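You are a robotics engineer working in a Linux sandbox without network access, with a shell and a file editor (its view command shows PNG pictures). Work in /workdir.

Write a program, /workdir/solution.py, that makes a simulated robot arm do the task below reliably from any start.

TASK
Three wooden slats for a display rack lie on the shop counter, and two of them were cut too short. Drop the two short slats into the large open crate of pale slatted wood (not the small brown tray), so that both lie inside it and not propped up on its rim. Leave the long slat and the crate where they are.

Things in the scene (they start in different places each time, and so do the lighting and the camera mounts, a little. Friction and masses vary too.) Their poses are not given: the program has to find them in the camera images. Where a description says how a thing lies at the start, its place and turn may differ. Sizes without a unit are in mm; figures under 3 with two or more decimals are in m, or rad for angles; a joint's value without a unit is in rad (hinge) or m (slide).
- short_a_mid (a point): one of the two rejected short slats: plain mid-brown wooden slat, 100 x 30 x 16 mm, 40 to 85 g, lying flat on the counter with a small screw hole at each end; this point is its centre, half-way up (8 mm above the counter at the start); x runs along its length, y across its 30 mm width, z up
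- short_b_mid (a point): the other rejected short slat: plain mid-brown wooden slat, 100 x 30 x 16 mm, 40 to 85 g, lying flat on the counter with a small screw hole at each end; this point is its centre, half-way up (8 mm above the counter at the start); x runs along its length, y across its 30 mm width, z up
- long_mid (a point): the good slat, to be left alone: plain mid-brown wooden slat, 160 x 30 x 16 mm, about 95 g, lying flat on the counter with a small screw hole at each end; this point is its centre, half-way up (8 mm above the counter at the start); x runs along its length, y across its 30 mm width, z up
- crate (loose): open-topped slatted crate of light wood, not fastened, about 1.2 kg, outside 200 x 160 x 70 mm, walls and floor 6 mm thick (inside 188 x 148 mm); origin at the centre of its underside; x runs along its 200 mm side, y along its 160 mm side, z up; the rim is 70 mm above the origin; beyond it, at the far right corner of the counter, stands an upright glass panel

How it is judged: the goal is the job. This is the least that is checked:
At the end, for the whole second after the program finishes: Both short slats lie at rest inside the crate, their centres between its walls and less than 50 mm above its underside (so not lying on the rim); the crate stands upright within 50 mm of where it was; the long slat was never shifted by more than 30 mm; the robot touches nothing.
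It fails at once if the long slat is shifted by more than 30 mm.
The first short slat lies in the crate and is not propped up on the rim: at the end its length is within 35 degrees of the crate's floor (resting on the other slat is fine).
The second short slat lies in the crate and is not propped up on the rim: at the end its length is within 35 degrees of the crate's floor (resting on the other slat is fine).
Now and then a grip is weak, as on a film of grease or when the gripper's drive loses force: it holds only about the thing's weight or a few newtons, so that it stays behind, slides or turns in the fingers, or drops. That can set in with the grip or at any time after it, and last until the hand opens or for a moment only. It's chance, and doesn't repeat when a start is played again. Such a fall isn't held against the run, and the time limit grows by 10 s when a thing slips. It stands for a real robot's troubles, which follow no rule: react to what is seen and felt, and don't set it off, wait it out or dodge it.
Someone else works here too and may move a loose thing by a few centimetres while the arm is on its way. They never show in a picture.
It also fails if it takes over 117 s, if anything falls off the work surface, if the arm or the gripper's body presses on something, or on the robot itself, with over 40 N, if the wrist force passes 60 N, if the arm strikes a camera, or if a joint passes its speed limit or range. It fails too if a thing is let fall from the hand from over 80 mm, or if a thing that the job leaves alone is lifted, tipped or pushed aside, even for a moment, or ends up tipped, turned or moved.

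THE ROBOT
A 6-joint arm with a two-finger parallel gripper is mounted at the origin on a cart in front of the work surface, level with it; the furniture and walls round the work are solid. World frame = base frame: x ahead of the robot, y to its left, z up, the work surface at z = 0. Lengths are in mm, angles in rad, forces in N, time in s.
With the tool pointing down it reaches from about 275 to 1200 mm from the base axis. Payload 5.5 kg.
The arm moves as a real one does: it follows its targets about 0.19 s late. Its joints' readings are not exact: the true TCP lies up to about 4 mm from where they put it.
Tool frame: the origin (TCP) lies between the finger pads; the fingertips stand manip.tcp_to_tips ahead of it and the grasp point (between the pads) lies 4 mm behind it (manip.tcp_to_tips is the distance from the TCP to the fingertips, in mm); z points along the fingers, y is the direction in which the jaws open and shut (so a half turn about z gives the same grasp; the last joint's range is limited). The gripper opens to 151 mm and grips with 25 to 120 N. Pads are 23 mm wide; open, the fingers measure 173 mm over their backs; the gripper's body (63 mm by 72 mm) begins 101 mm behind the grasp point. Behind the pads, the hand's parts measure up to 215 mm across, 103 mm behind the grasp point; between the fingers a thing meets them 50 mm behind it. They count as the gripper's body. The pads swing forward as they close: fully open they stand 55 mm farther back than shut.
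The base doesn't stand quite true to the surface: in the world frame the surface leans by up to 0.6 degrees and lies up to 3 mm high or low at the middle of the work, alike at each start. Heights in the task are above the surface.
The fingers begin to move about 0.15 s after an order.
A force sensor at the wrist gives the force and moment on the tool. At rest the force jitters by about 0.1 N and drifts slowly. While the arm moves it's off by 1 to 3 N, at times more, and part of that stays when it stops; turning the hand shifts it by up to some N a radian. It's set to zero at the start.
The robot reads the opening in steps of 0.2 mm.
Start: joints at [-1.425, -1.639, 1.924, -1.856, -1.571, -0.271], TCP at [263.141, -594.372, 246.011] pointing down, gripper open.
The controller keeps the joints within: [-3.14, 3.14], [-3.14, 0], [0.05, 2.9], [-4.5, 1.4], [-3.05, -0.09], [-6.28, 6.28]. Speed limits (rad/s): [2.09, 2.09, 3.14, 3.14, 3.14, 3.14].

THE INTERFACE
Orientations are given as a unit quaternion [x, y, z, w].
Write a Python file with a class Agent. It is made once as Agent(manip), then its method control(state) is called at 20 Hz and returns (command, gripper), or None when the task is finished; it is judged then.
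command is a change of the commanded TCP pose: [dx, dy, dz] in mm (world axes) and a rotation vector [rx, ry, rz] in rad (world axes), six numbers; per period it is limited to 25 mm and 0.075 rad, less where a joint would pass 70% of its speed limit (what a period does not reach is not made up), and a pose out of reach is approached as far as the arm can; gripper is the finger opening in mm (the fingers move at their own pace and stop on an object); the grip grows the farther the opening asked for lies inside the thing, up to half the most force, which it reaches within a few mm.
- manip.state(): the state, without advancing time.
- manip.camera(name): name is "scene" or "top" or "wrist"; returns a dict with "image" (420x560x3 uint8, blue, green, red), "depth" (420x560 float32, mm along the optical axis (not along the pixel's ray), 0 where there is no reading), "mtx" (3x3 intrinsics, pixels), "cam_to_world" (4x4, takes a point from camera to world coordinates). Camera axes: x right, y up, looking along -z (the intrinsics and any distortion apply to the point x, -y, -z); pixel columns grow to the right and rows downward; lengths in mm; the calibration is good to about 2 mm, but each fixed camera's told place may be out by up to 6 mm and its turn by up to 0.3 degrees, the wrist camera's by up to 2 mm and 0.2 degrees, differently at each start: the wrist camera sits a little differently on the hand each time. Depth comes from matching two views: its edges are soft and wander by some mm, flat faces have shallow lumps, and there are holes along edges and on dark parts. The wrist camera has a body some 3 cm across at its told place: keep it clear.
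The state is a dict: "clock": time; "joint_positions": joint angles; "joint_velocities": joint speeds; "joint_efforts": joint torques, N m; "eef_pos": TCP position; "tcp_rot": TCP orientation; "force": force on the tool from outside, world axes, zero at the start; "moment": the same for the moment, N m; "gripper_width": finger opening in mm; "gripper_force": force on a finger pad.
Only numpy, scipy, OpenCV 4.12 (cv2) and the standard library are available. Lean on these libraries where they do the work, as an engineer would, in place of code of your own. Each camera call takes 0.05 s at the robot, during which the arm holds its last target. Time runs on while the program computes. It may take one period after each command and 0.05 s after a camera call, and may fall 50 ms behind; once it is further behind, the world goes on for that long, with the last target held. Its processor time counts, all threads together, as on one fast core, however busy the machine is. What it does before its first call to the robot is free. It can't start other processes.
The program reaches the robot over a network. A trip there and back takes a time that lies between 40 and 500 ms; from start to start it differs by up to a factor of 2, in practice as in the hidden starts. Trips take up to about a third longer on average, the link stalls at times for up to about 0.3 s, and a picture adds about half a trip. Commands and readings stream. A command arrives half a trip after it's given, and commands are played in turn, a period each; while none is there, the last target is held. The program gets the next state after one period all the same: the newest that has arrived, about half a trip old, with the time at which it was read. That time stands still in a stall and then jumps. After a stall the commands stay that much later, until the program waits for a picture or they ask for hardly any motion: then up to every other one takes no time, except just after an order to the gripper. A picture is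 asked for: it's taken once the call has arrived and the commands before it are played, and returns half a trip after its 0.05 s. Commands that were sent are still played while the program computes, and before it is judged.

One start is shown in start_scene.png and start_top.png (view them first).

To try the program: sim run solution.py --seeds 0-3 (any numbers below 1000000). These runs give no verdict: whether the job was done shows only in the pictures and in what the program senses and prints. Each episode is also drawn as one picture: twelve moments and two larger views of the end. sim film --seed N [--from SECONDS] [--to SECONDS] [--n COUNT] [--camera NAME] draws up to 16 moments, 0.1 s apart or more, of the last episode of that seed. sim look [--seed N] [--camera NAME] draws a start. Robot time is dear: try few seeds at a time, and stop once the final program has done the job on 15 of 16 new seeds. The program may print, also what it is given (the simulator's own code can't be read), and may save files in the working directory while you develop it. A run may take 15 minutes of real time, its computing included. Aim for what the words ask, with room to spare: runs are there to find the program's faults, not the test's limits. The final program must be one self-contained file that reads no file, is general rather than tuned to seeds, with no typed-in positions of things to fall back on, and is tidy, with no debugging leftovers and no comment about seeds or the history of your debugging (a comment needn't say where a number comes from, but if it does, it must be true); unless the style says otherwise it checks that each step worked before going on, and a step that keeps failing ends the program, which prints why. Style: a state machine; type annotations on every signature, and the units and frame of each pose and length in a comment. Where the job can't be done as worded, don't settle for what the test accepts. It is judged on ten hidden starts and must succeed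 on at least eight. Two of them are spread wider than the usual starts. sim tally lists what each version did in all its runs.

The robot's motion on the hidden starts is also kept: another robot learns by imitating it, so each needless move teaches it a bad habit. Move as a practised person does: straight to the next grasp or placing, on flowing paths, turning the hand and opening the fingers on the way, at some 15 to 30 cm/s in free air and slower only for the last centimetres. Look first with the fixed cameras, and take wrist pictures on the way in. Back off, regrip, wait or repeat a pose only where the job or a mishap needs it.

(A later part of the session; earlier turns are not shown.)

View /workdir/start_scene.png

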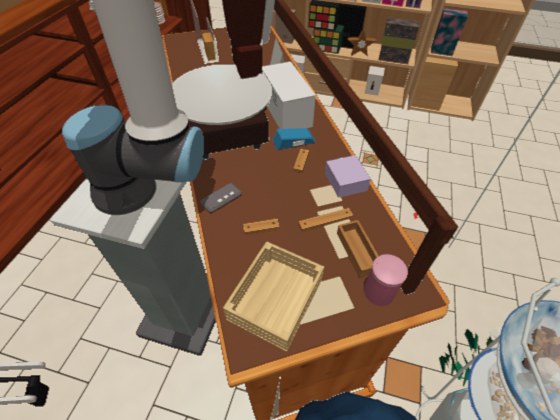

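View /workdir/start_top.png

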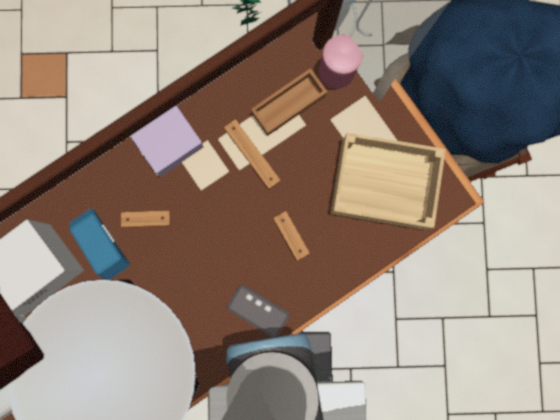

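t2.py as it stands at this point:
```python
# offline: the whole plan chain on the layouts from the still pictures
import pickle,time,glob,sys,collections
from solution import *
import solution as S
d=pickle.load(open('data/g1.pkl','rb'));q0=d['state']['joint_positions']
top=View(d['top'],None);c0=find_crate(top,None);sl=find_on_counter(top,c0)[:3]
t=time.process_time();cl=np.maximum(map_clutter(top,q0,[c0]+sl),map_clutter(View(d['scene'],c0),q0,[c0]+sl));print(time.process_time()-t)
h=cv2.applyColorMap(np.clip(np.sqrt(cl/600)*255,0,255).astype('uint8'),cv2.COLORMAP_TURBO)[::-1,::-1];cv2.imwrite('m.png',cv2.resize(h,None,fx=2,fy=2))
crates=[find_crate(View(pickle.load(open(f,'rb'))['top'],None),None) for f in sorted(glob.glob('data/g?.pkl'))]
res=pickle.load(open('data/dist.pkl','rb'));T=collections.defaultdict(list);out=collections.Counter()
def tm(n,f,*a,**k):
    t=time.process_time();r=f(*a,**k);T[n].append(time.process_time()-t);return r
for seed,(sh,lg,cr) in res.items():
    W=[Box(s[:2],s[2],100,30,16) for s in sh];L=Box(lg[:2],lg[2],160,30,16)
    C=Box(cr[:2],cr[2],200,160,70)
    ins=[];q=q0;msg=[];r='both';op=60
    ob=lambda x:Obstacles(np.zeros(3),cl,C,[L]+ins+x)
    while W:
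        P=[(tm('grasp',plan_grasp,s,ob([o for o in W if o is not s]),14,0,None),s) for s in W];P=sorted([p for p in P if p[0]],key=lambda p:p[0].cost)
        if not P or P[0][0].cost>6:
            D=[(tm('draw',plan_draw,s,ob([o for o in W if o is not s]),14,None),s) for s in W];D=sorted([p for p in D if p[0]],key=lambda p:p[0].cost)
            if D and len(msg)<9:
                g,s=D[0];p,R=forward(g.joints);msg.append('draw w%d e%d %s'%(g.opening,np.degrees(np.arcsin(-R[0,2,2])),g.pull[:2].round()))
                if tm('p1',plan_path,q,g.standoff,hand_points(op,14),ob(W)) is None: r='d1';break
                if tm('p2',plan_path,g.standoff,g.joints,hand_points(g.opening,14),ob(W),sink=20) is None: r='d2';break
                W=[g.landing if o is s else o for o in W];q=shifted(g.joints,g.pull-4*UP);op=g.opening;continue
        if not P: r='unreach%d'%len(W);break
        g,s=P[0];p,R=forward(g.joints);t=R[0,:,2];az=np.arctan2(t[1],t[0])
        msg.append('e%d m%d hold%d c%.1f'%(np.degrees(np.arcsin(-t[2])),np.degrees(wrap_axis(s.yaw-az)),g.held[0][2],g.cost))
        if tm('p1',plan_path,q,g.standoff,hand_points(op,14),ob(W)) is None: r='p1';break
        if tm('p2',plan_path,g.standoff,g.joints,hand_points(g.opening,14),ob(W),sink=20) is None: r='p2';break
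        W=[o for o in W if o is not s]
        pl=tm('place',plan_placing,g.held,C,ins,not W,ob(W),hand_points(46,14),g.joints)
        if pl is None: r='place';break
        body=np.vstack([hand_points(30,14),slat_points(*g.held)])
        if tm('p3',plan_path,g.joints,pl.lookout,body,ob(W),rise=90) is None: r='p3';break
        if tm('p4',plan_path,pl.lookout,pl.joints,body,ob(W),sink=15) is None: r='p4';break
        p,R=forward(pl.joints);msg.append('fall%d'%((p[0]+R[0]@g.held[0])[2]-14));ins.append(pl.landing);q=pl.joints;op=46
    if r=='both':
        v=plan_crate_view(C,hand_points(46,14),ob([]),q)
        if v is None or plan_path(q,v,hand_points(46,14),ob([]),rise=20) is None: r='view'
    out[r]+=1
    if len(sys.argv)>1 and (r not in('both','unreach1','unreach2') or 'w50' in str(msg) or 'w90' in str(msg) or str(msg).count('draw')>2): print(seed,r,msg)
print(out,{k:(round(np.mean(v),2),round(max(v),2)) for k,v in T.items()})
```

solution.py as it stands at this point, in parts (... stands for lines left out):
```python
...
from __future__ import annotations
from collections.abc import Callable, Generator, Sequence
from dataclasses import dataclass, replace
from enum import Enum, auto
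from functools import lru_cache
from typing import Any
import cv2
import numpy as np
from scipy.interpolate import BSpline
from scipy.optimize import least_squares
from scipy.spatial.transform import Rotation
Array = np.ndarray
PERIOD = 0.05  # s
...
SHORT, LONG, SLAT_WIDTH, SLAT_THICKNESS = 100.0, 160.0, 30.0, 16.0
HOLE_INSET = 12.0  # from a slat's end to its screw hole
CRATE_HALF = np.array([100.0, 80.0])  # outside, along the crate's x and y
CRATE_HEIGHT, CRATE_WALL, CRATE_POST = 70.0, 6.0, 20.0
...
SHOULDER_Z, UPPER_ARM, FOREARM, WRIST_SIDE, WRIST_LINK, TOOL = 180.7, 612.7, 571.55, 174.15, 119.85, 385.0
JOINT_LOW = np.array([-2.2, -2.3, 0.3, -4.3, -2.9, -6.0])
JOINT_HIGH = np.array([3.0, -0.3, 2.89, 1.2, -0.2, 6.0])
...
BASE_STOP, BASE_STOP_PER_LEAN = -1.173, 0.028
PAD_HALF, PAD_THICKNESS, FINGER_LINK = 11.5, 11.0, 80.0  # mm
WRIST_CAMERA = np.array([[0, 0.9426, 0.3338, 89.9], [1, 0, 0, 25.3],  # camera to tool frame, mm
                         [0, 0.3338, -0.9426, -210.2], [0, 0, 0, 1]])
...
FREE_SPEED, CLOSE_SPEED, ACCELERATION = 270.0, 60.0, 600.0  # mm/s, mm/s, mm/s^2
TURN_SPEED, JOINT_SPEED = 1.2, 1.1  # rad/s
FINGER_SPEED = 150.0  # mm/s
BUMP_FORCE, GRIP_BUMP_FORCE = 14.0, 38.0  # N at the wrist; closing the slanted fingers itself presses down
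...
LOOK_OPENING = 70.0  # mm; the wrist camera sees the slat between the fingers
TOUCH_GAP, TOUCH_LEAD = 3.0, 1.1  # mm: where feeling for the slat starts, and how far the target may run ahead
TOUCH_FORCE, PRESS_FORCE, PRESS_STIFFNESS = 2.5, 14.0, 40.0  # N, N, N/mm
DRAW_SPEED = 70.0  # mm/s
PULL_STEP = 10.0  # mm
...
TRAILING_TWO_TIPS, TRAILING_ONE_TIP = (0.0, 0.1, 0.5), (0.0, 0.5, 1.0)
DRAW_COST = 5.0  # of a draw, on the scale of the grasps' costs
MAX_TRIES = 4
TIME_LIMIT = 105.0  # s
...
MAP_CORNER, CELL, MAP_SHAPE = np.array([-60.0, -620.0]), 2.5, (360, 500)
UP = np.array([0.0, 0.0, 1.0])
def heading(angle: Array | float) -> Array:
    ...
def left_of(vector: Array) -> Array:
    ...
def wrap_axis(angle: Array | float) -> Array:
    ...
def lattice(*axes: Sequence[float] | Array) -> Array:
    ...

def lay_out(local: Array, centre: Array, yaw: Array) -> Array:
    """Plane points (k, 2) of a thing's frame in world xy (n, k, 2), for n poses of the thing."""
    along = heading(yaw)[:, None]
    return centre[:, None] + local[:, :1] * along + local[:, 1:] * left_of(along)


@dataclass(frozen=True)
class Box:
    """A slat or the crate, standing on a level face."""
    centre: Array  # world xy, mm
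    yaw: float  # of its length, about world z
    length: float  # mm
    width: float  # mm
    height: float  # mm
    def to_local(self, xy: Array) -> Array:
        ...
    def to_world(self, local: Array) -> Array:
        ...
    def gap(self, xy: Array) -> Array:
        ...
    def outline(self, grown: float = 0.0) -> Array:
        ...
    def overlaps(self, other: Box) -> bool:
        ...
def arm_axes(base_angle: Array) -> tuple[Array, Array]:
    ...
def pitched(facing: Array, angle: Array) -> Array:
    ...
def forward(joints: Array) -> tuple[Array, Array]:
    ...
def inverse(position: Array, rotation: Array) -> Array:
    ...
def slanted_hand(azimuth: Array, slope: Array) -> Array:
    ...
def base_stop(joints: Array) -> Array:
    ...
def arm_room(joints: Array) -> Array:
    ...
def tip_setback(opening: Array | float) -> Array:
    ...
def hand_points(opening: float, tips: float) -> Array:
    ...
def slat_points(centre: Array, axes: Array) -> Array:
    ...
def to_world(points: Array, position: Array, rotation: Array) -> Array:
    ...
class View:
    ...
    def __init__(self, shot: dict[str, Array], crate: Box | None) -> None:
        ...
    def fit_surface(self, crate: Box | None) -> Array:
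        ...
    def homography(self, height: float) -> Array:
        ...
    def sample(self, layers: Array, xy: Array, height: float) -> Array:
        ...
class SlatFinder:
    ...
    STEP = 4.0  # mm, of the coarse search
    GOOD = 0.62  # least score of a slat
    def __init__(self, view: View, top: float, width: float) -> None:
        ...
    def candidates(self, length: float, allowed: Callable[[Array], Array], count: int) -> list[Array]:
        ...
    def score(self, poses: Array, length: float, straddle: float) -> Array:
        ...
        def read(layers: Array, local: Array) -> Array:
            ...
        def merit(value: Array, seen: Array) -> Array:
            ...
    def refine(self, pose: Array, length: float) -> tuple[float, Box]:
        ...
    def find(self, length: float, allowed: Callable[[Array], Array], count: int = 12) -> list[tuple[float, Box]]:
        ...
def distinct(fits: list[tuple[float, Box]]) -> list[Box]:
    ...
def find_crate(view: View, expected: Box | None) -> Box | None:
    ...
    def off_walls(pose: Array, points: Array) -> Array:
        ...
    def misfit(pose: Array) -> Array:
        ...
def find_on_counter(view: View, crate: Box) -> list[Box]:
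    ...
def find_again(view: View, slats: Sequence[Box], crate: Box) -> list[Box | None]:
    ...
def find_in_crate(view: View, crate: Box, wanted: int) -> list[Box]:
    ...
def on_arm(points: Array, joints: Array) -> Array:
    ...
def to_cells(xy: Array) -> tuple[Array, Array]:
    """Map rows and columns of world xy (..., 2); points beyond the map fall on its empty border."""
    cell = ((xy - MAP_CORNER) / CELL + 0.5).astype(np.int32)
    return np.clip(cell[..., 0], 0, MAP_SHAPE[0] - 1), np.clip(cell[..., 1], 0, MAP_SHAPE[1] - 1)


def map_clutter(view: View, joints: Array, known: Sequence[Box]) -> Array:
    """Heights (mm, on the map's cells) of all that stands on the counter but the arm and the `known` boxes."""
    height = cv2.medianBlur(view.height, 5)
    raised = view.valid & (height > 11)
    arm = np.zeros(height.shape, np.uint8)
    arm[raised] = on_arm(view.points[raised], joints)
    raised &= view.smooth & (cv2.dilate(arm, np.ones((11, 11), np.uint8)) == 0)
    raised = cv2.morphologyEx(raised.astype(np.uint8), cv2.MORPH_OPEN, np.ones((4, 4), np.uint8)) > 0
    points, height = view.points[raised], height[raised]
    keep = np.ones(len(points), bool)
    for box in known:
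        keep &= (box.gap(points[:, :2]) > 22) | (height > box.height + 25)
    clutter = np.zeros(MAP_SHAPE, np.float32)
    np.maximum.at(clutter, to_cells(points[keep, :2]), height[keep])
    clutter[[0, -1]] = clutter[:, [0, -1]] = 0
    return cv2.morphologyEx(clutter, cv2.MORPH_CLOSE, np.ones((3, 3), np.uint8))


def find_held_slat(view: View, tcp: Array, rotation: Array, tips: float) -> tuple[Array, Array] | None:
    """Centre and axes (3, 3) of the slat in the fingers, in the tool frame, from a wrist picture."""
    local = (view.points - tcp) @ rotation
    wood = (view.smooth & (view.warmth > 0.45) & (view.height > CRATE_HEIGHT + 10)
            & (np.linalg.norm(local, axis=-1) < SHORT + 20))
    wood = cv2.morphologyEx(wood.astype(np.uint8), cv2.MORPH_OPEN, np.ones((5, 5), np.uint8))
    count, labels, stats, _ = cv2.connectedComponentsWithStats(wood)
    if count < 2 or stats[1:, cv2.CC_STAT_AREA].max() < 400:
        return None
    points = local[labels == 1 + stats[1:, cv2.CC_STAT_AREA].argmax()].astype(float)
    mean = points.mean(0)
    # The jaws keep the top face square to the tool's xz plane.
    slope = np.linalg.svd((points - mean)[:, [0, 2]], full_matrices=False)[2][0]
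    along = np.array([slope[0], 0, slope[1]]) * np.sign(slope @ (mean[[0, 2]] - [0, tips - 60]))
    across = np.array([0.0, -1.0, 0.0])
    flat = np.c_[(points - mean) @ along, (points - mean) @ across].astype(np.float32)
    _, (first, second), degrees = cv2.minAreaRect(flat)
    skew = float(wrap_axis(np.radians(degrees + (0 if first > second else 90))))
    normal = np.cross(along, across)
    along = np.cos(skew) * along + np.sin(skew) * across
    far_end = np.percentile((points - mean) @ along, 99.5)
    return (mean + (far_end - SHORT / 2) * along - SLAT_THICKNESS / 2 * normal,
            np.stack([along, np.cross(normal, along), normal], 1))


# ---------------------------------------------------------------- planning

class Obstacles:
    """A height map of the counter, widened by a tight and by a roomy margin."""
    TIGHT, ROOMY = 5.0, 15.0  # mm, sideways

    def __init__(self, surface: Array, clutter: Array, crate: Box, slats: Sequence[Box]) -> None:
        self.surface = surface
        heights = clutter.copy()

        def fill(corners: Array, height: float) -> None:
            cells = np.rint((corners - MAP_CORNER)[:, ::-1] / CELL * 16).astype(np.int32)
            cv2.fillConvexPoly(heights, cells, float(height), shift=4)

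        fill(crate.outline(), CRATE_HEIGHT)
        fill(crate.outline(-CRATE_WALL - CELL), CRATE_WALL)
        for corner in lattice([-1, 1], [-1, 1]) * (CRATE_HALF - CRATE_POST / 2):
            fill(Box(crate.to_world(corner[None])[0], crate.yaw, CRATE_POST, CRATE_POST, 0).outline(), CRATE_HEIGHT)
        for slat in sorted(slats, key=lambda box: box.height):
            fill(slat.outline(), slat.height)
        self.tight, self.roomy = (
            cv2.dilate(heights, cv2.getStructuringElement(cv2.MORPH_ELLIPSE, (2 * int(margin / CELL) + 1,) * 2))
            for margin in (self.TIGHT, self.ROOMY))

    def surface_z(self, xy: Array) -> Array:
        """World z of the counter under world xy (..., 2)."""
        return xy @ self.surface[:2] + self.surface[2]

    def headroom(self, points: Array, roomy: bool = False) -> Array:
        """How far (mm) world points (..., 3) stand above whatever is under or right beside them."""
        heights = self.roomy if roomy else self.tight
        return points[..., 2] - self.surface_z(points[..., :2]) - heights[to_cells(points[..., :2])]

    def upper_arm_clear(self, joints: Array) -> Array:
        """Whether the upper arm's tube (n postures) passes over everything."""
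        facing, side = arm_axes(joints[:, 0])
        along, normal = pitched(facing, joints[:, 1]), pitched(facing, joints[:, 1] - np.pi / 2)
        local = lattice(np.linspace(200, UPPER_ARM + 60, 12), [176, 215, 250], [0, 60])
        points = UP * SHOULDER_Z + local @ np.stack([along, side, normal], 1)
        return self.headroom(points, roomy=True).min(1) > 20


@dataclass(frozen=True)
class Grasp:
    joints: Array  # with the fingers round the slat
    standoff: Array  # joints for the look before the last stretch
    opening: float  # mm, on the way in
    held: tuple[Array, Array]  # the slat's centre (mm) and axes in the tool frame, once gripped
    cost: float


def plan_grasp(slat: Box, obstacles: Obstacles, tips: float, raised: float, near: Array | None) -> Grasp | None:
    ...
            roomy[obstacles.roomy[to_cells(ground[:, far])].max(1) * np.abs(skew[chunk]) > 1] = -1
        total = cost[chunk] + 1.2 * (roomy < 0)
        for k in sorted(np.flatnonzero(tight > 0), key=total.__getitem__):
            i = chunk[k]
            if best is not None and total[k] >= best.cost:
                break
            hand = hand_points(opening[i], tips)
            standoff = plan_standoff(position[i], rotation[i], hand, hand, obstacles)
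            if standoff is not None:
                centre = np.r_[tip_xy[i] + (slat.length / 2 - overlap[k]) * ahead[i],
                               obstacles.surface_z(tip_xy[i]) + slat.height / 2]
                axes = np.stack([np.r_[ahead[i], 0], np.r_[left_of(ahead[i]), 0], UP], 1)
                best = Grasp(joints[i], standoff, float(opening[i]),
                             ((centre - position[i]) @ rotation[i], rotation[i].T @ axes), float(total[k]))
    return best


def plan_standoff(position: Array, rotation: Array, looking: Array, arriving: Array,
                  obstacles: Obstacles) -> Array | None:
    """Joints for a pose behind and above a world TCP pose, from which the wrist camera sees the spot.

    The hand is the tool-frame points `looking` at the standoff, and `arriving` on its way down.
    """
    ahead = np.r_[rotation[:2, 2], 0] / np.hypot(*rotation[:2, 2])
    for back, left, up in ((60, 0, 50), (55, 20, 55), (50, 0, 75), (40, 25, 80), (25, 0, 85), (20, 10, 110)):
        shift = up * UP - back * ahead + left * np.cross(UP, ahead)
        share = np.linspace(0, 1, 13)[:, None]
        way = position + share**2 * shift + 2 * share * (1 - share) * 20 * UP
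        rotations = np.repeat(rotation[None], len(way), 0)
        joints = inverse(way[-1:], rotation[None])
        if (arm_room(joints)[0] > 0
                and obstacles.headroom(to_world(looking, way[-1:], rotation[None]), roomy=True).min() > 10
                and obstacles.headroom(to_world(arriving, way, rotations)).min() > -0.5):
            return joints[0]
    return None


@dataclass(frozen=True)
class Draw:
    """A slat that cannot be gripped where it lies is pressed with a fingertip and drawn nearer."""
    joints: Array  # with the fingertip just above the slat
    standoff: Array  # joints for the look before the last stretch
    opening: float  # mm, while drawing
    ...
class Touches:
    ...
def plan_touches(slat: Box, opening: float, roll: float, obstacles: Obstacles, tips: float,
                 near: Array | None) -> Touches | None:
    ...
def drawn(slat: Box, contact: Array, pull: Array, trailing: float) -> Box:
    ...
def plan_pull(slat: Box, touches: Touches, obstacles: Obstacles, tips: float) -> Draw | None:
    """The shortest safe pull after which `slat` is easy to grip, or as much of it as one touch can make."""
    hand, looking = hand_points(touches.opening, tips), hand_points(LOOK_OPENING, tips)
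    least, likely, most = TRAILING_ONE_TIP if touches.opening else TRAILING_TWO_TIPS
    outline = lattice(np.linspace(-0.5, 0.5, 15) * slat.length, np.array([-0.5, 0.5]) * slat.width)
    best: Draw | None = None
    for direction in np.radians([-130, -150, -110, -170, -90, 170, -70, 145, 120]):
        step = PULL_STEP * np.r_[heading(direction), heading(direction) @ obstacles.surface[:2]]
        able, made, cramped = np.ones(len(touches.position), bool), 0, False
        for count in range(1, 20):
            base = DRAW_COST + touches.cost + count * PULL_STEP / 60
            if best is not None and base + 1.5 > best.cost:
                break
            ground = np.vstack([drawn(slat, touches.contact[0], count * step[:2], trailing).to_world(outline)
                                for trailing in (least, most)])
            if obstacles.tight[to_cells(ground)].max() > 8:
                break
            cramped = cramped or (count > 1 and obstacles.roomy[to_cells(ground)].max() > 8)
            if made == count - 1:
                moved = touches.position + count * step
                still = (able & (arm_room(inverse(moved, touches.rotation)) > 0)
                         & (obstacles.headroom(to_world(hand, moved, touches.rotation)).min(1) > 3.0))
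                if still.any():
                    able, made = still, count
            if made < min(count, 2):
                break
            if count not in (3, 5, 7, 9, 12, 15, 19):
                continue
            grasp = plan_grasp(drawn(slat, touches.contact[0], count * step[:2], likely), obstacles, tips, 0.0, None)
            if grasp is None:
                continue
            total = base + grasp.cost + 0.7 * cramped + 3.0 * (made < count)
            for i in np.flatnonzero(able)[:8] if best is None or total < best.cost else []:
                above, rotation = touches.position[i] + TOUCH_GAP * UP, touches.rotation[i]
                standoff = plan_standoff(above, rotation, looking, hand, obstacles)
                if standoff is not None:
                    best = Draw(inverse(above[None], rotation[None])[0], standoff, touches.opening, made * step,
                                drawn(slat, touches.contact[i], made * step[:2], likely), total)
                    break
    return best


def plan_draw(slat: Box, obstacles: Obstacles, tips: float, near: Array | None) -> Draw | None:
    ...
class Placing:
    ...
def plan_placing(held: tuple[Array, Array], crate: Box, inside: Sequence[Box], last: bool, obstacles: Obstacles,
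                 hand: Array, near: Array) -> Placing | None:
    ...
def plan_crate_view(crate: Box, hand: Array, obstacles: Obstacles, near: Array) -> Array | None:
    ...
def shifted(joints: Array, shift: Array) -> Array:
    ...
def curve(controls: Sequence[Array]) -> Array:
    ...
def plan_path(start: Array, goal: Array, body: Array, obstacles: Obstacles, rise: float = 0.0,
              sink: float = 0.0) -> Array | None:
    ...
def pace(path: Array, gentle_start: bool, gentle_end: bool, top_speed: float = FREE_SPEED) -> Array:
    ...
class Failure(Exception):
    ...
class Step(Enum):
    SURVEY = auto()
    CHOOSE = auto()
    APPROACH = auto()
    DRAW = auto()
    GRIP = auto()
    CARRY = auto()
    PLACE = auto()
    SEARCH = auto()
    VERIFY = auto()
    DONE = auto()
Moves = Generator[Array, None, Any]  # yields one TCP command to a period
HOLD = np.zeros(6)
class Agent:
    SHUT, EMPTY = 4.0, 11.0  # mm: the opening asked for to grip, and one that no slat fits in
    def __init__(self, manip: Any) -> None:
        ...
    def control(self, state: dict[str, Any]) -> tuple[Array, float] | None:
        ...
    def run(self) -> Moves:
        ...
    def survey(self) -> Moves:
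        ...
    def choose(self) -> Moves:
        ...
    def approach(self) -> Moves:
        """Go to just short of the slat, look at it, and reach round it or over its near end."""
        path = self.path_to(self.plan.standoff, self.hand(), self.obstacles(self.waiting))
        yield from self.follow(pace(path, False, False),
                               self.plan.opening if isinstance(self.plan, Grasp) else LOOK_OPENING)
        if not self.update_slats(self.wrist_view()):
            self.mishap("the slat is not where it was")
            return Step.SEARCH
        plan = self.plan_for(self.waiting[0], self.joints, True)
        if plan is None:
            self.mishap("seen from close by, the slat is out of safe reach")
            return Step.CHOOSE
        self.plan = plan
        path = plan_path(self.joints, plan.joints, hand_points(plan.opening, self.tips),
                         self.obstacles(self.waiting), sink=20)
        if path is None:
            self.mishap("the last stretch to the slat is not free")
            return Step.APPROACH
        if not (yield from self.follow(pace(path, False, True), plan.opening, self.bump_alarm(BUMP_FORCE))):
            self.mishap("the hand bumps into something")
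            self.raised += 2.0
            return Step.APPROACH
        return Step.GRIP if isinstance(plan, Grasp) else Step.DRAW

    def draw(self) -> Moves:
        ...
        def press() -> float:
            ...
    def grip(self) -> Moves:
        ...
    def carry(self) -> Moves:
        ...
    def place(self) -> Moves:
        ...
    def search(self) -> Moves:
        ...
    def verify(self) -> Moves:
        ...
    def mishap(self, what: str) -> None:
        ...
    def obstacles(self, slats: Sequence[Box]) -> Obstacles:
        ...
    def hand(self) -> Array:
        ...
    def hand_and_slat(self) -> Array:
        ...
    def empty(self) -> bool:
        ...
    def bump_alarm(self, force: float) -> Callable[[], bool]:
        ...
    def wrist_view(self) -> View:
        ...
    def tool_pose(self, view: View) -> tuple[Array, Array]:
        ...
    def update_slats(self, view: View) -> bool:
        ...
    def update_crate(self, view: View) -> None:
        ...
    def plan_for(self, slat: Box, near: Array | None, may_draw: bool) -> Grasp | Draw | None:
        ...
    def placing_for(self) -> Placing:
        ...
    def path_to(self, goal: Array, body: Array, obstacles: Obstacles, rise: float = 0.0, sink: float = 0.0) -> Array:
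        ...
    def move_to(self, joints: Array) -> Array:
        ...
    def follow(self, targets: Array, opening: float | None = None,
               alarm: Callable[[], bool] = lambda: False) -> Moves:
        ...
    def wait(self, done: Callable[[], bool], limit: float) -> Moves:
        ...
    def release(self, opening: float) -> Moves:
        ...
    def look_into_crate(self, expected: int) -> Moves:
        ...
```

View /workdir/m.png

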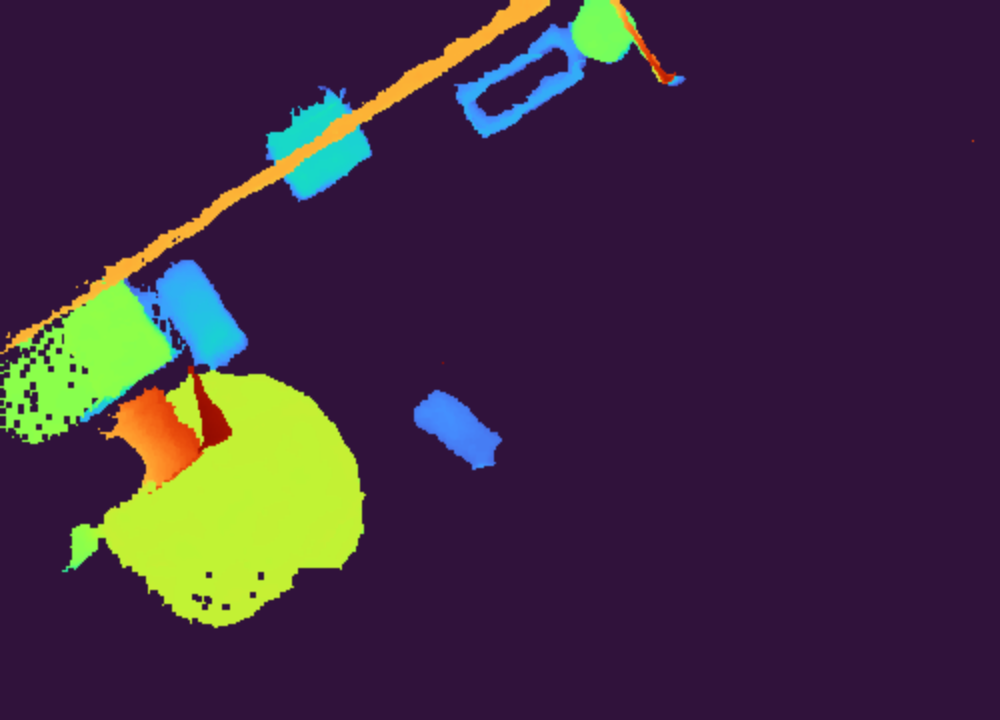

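```bash
cd /workdir; sed -i 's/cv2.MORPH_OPEN, np.ones((4, 4), np.uint8))/cv2.MORPH_OPEN, np.ones((3, 3), np.uint8))/' solution.py; export OMP_NUM_THREADS=1 OPENBLAS_NUM_THREADS=1; python3 t2.py v | tail -100; python3 - <<'E'
import pickle,glob
from solution import *
ims=[]
for f in sorted(glob.glob('data/g?.pkl')):
    d=pickle.load(open(f,'rb'));q0=d['state']['joint_positions']
    top=View(d['top'],None);c0=find_crate(top,None);sl=find_on_counter(top,c0)[:3]
    cl=np.maximum(map_clutter(top,q0,[c0]+sl),map_clutter(View(d['scene'],c0),q0,[c0]+sl));print(cl[120:170,250:300].max())
    ims.append(cv2.applyColorMap(np.clip(np.sqrt(cv2.dilate(cl,np.ones((3,3)))/600)*255,0,255).astype('uint8'),cv2.COLORMAP_TURBO)[::-1,::-1])
cv2.imwrite('m.png',np.vstack([np.hstack(ims[i:i+4]) for i in (0,4)]))
E
```

View /workdir/m.png

```text
0.05577808200000001
13 d2 ['draw w0 e30 [-10.  17.]']
14 unreach1 ['draw w50 e8 [-69. -12.]', 'draw w50 e21 [-15.  26.]', 'e25 m24 hold32 c4.0', 'fall29']
36 p2 ['e29 m17 hold18 c1.5', 'fall31', 'e24 m50 hold-9 c5.1']
45 d2 ['e29 m12 hold20 c1.4', 'fall25', 'draw w90 e8 [-25.  17.]']
46 both ['e21 m44 hold21 c4.1', 'fall30', 'draw w50 e9 [-89.  16.]', 'e19 m7 hold23 c1.8', 'fall32']
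66 d2 ['e25 m24 hold3 c1.9', 'fall36', 'draw w50 e5 [-20.  -3.]']
70 d2 ['e29 m-13 hold9 c1.3', 'fall29', 'draw w50 e15 [-69.  12.]']
79 d2 ['e29 m11 hold10 c1.2', 'fall29', 'draw w0 e13 [-89. -16.]']
85 both ['draw w0 e30 [-77. -92.]', 'e42 m23 hold13 c1.5', 'fall35', 'draw w0 e5 [-52. -30.]', 'draw w0 e17 [-43. -25.]', 'e22 m24 hold16 c2.1', 'fall37']
86 both ['e19 m1 hold46 c2.7', 'fall26', 'draw w50 e33 [-89. -16.]', 'e42 m7 hold10 c0.8', 'fall29']
95 place ['e21 m15 hold30 c2.2']
102 both ['e29 m14 hold19 c2.6', 'fall40', 'draw w50 e12 [-25.  17.]', 'draw w0 e11 [-33.  23.]', 'draw w0 e15 [-49.   9.]', 'e25 m-8 hold31 c3.3', 'fall36']
105 d2 ['e27 m2 hold23 c1.4', 'fall26', 'draw w0 e9 [-25.  17.]']
123 p1 ['e35 m-5 hold0 c0.8', 'fall23', 'draw w50 e33 [-118.  -21.]', 'e45 m-9 hold25 c1.1']
136 d2 ['e19 m23 hold39 c3.4', 'fall31', 'draw w50 e7 [-16.  11.]', 'draw w0 e7 [-30.   5.]']
138 p2 ['draw w0 e14 [-78. -45.]', 'e29 m12 hold20 c1.4', 'fall30', 'draw w0 e12 [-32. -38.]', 'e25 m44 hold27 c5.7']
139 both ['e19 m-11 hold31 c3.6', 'fall27', 'draw w50 e13 [-118.  -21.]', 'e39 m-2 hold1 c0.7', 'fall42']
147 p2 ['e39 m8 hold0 c2.3']
158 d2 ['draw w0 e33 [-57.  40.]', 'e36 m53 hold0 c4.2', 'fall15', 'draw w50 e5 [-30.  -5.]']
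Counter({'both': 94, 'unreach1': 29, 'd2': 8, 'unreach2': 4, 'p2': 3, 'place': 1, 'p1': 1}) {'grasp': (np.float64(0.01), 0.07), 'p1': (np.float64(0.01), 0.14), 'p2': (np.float64(0.01), 0.14), 'place': (np.float64(0.02), 0.03), 'p3': (np.float64(0.0), 0.14), 'p4': (np.float64(0.0), 0.0), 'draw': (np.float64(0.39), 1.89)}
22.076054
23.32709
22.165724
20.579004
21.74267
22.112207
20.26584
20.750635
```

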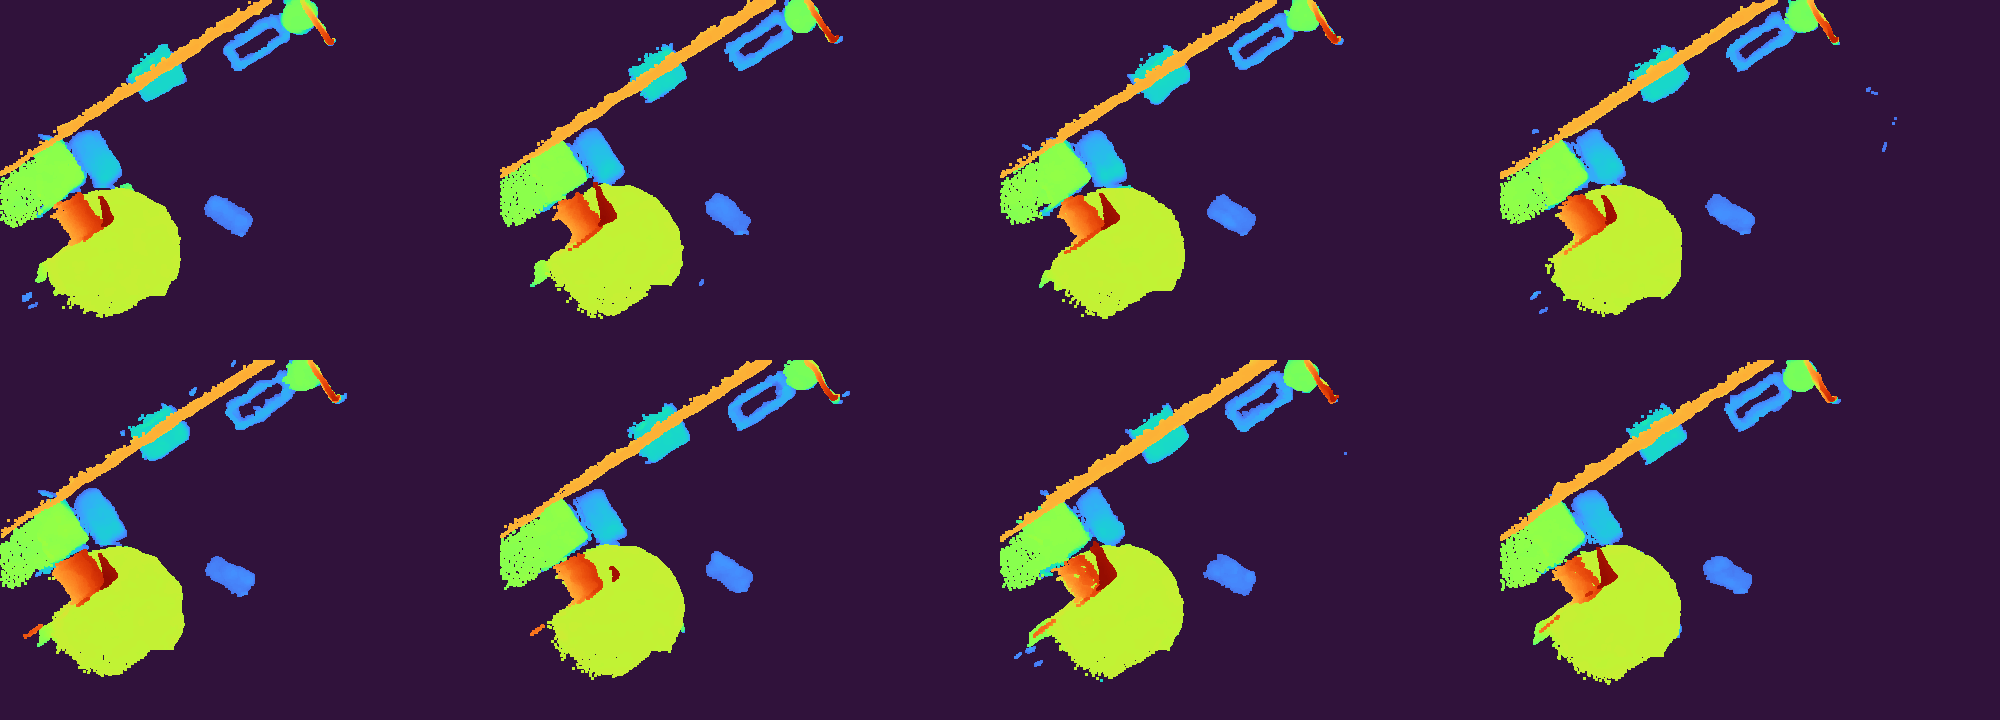

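```bash
cd /workdir; python3 - <<'E'
s=open('solution.py').read()
def rep(a,b):
    global s
    assert s.count(a)>=1,a
    s=s.replace(a,b)
a=s.index('def plan_standoff');b=s.index('@dataclass(frozen=True)\nclass Draw')
s=s[:a]+'''def plan_way_in(position: Array, rotation: Array, looking: Array, arriving: Array, slat: Box,
                obstacles: Obstacles) -> Array | None:
    """A joint path (n, 6) down to a world TCP pose at `slat`, from where the wrist camera sees the spot.

    The hand is the tool-frame points `looking` at the path's start, and `arriving` on its way down.
    """
    ahead = np.r_[rotation[:2, 2], 0] / np.hypot(*rotation[:2, 2])
    share = np.linspace(1, 0, 25)[:, None]
    rotations = np.repeat(rotation[None], len(share), 0)
    for back, left, up in ((60, 0, 50), (55, 20, 55), (50, 0, 75), (40, 25, 80), (25, 0, 85), (20, 10, 110)):
        shift = up * UP - back * ahead + left * np.cross(UP, ahead)
        way = position + share**2 * shift + 2 * share * (1 - share) * 20 * UP
        points = to_world(arriving, way, rotations)
        on_slat = ((slat.gap(points[..., :2]) < 3)
                   & (points[..., 2] - obstacles.surface_z(points[..., :2]) < slat.height + 2))
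        if (obstacles.headroom(points).min() > 0 and not on_slat.any()
                and obstacles.headroom(to_world(looking, way[:1], rotations[:1]), roomy=True).min() > 10):
            joints = inverse(way, rotations)
            if arm_room(joints).min() > -0.5 and obstacles.upper_arm_clear(joints[:1])[0]:
                return joints
    return None


'''+s[b:]
rep('''    joints: Array  # with the fingers round the slat
    standoff: Array  # joints for the look before the last stretch
''','''    way_in: Array  # joint path from where the slat is looked at to where the fingers are round it
''')
rep('''    joints: Array  # with the fingertip just above the slat
    standoff: Array  # joints for the look before the last stretch
''','''    way_in: Array  # joint path from where the slat is looked at to just above it
''')
rep('''            standoff = plan_standoff(position[i], rotation[i], hand, hand, obstacles)
            if standoff is not None:''','''            way_in = plan_way_in(position[i], rotation[i], hand, hand, slat, obstacles)
            if way_in is not None:''')
rep("Grasp(joints[i], standoff, float","Grasp(way_in, float")
rep('''                above, rotation = touches.position[i] + TOUCH_GAP * UP, touches.rotation[i]
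                standoff = plan_standoff(above, rotation, looking, hand, obstacles)
                if standoff is not None:
                    best = Draw(inverse(above[None], rotation[None])[0], standoff, touches.opening, made * step,
''','''                way_in = plan_way_in(touches.position[i] + TOUCH_GAP * UP, touches.rotation[i], looking, hand,
                                     slat, obstacles)
                if way_in is not None:
                    best = Draw(way_in, touches.opening, made * step,
''')
rep("self.path_to(self.plan.standoff,","self.path_to(self.plan.way_in[0],")
rep('''        path = plan_path(self.joints, plan.joints, hand_points(plan.opening, self.tips),
                         self.obstacles(self.waiting), sink=20)
        if path is None:
            self.mishap("the last stretch to the slat is not free")
            return Step.APPROACH
''','''        hand, obstacles = hand_points(plan.opening, self.tips), self.obstacles(self.waiting)
        path = plan_path(self.joints, plan.way_in[-1], hand, obstacles, sink=20)
        if path is None:
            path = np.vstack([self.path_to(plan.way_in[0], hand, obstacles), plan.way_in[1:]])
''')
rep('''    clutter[[0, -1]] = clutter[:, [0, -1]] = 0
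    return cv2.morphologyEx(clutter, cv2.MORPH_CLOSE, np.ones((3, 3), np.uint8))
''','''    clutter = cv2.morphologyEx(clutter, cv2.MORPH_CLOSE, np.ones((3, 3), np.uint8))
    # The tops of tall things are out of the pictures, and may overhang.
    clutter[cv2.dilate(clutter, cv2.getStructuringElement(cv2.MORPH_ELLIPSE, (21, 21))) > 340] = 1000
    return clutter
''')
rep("points beyond the map fall on its empty border","points beyond the map fall on its border")
rep('''    keep = np.ones(len(points), bool)
''','''    cell = (points[:, :2] - MAP_CORNER) / CELL
    keep = ((cell > 0) & (cell < MAP_SHAPE)).all(1)
''')
open('solution.py','w').write(s)
s=open('t2.py').read()
s=s.replace("g.standoff","g.way_in[0]").replace("g.joints","g.way_in[-1]")
s=s.replace("is None: r='d2';break","is None: msg.append('via')").replace("is None: r='p2';break","is None: msg.append('via')")
s=s.replace("    out[r]+=1","    out[r]+=1;OUT[seed]=r").replace("def tm(","OUT={}\ndef tm(")+"pickle.dump(OUT,open('data/out.pkl','wb'))\n"
open('t2.py','w').write(s)
E
export OMP_NUM_THREADS=1 OPENBLAS_NUM_THREADS=1; python3 t2.py v | tail -100
```

```text
0.059793772999999995
33 p1 ['e23 m0 hold40 c2.3', 'fall29', 'draw w0 e12 [-26. -15.]', 'draw w0 e15 [-104.  -60.]', 'e35 m20 hold5 c1.4']
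45 both ['e29 m12 hold20 c1.4', 'fall25', 'draw w90 e8 [-25.  17.]', 'via', 'draw w0 e18 [-49.   9.]', 'via', 'e24 m1 hold1 c1.8', 'fall41']
46 both ['e21 m44 hold21 c4.1', 'fall30', 'draw w50 e9 [-89.  16.]', 'e19 m7 hold23 c1.8', 'fall32']
66 d1 ['e25 m24 hold3 c1.9', 'fall36', 'draw w50 e5 [-20.  -3.]', 'via', 'draw w50 e4 [-20.  -3.]']
70 both ['e29 m-13 hold9 c1.3', 'fall29', 'draw w50 e15 [-69.  12.]', 'via', 'e27 m22 hold16 c2.2', 'fall31']
82 p1 ['draw w90 e39 [-89. -16.]', 'e45 m3 hold1 c0.7']
85 both ['draw w0 e30 [-77. -92.]', 'e42 m23 hold13 c1.5', 'fall35', 'draw w0 e5 [-52. -30.]', 'draw w0 e17 [-43. -25.]', 'e22 m24 hold16 c2.1', 'fall37']
86 p1 ['e19 m1 hold46 c2.7', 'fall26', 'draw w50 e33 [-89. -16.]', 'e42 m7 hold10 c0.8']
95 place ['e21 m15 hold30 c2.2']
96 p1 ['draw w0 e15 [-78. -45.]', 'e33 m11 hold20 c1.3']
102 both ['e29 m14 hold19 c2.6', 'fall40', 'draw w50 e12 [-25.  17.]', 'draw w0 e11 [-33.  23.]', 'draw w0 e15 [-49.   9.]', 'e25 m-8 hold31 c3.3', 'fall36']
104 p1 ['e47 m-3 hold25 c1.0']
107 p1 ['e23 m6 hold23 c1.6', 'fall29', 'draw w0 e39 [-69. -12.]', 'e29 m26 hold2 c1.8']
123 p1 ['e35 m-5 hold0 c0.8', 'fall23', 'draw w50 e33 [-118.  -21.]', 'e27 m-9 hold21 c1.4']
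125 p1 ['draw w0 e15 [-25.  17.]', 'e29 m-9 hold-1 c2.5']
136 d1 ['e19 m23 hold39 c3.4', 'fall31', 'draw w50 e7 [-16.  11.]']
139 p1 ['e19 m-11 hold31 c3.6', 'fall27', 'draw w50 e13 [-118.  -21.]', 'e39 m-2 hold1 c0.7']
158 p1 ['draw w0 e33 [-57.  40.]', 'e36 m53 hold0 c4.2']
165 p1 ['draw w0 e39 [-69. -12.]', 'e30 m33 hold-2 c2.2']
Counter({'both': 95, 'unreach1': 26, 'p1': 11, 'unreach2': 5, 'd1': 2, 'place': 1}) {'grasp': (np.float64(0.01), 0.25), 'p1': (np.float64(0.01), 0.14), 'p2': (np.float64(0.01), 0.14), 'place': (np.float64(0.02), 0.03), 'p3': (np.float64(0.0), 0.13), 'p4': (np.float64(0.0), 0.0), 'draw': (np.float64(0.44), 5.45)}
```

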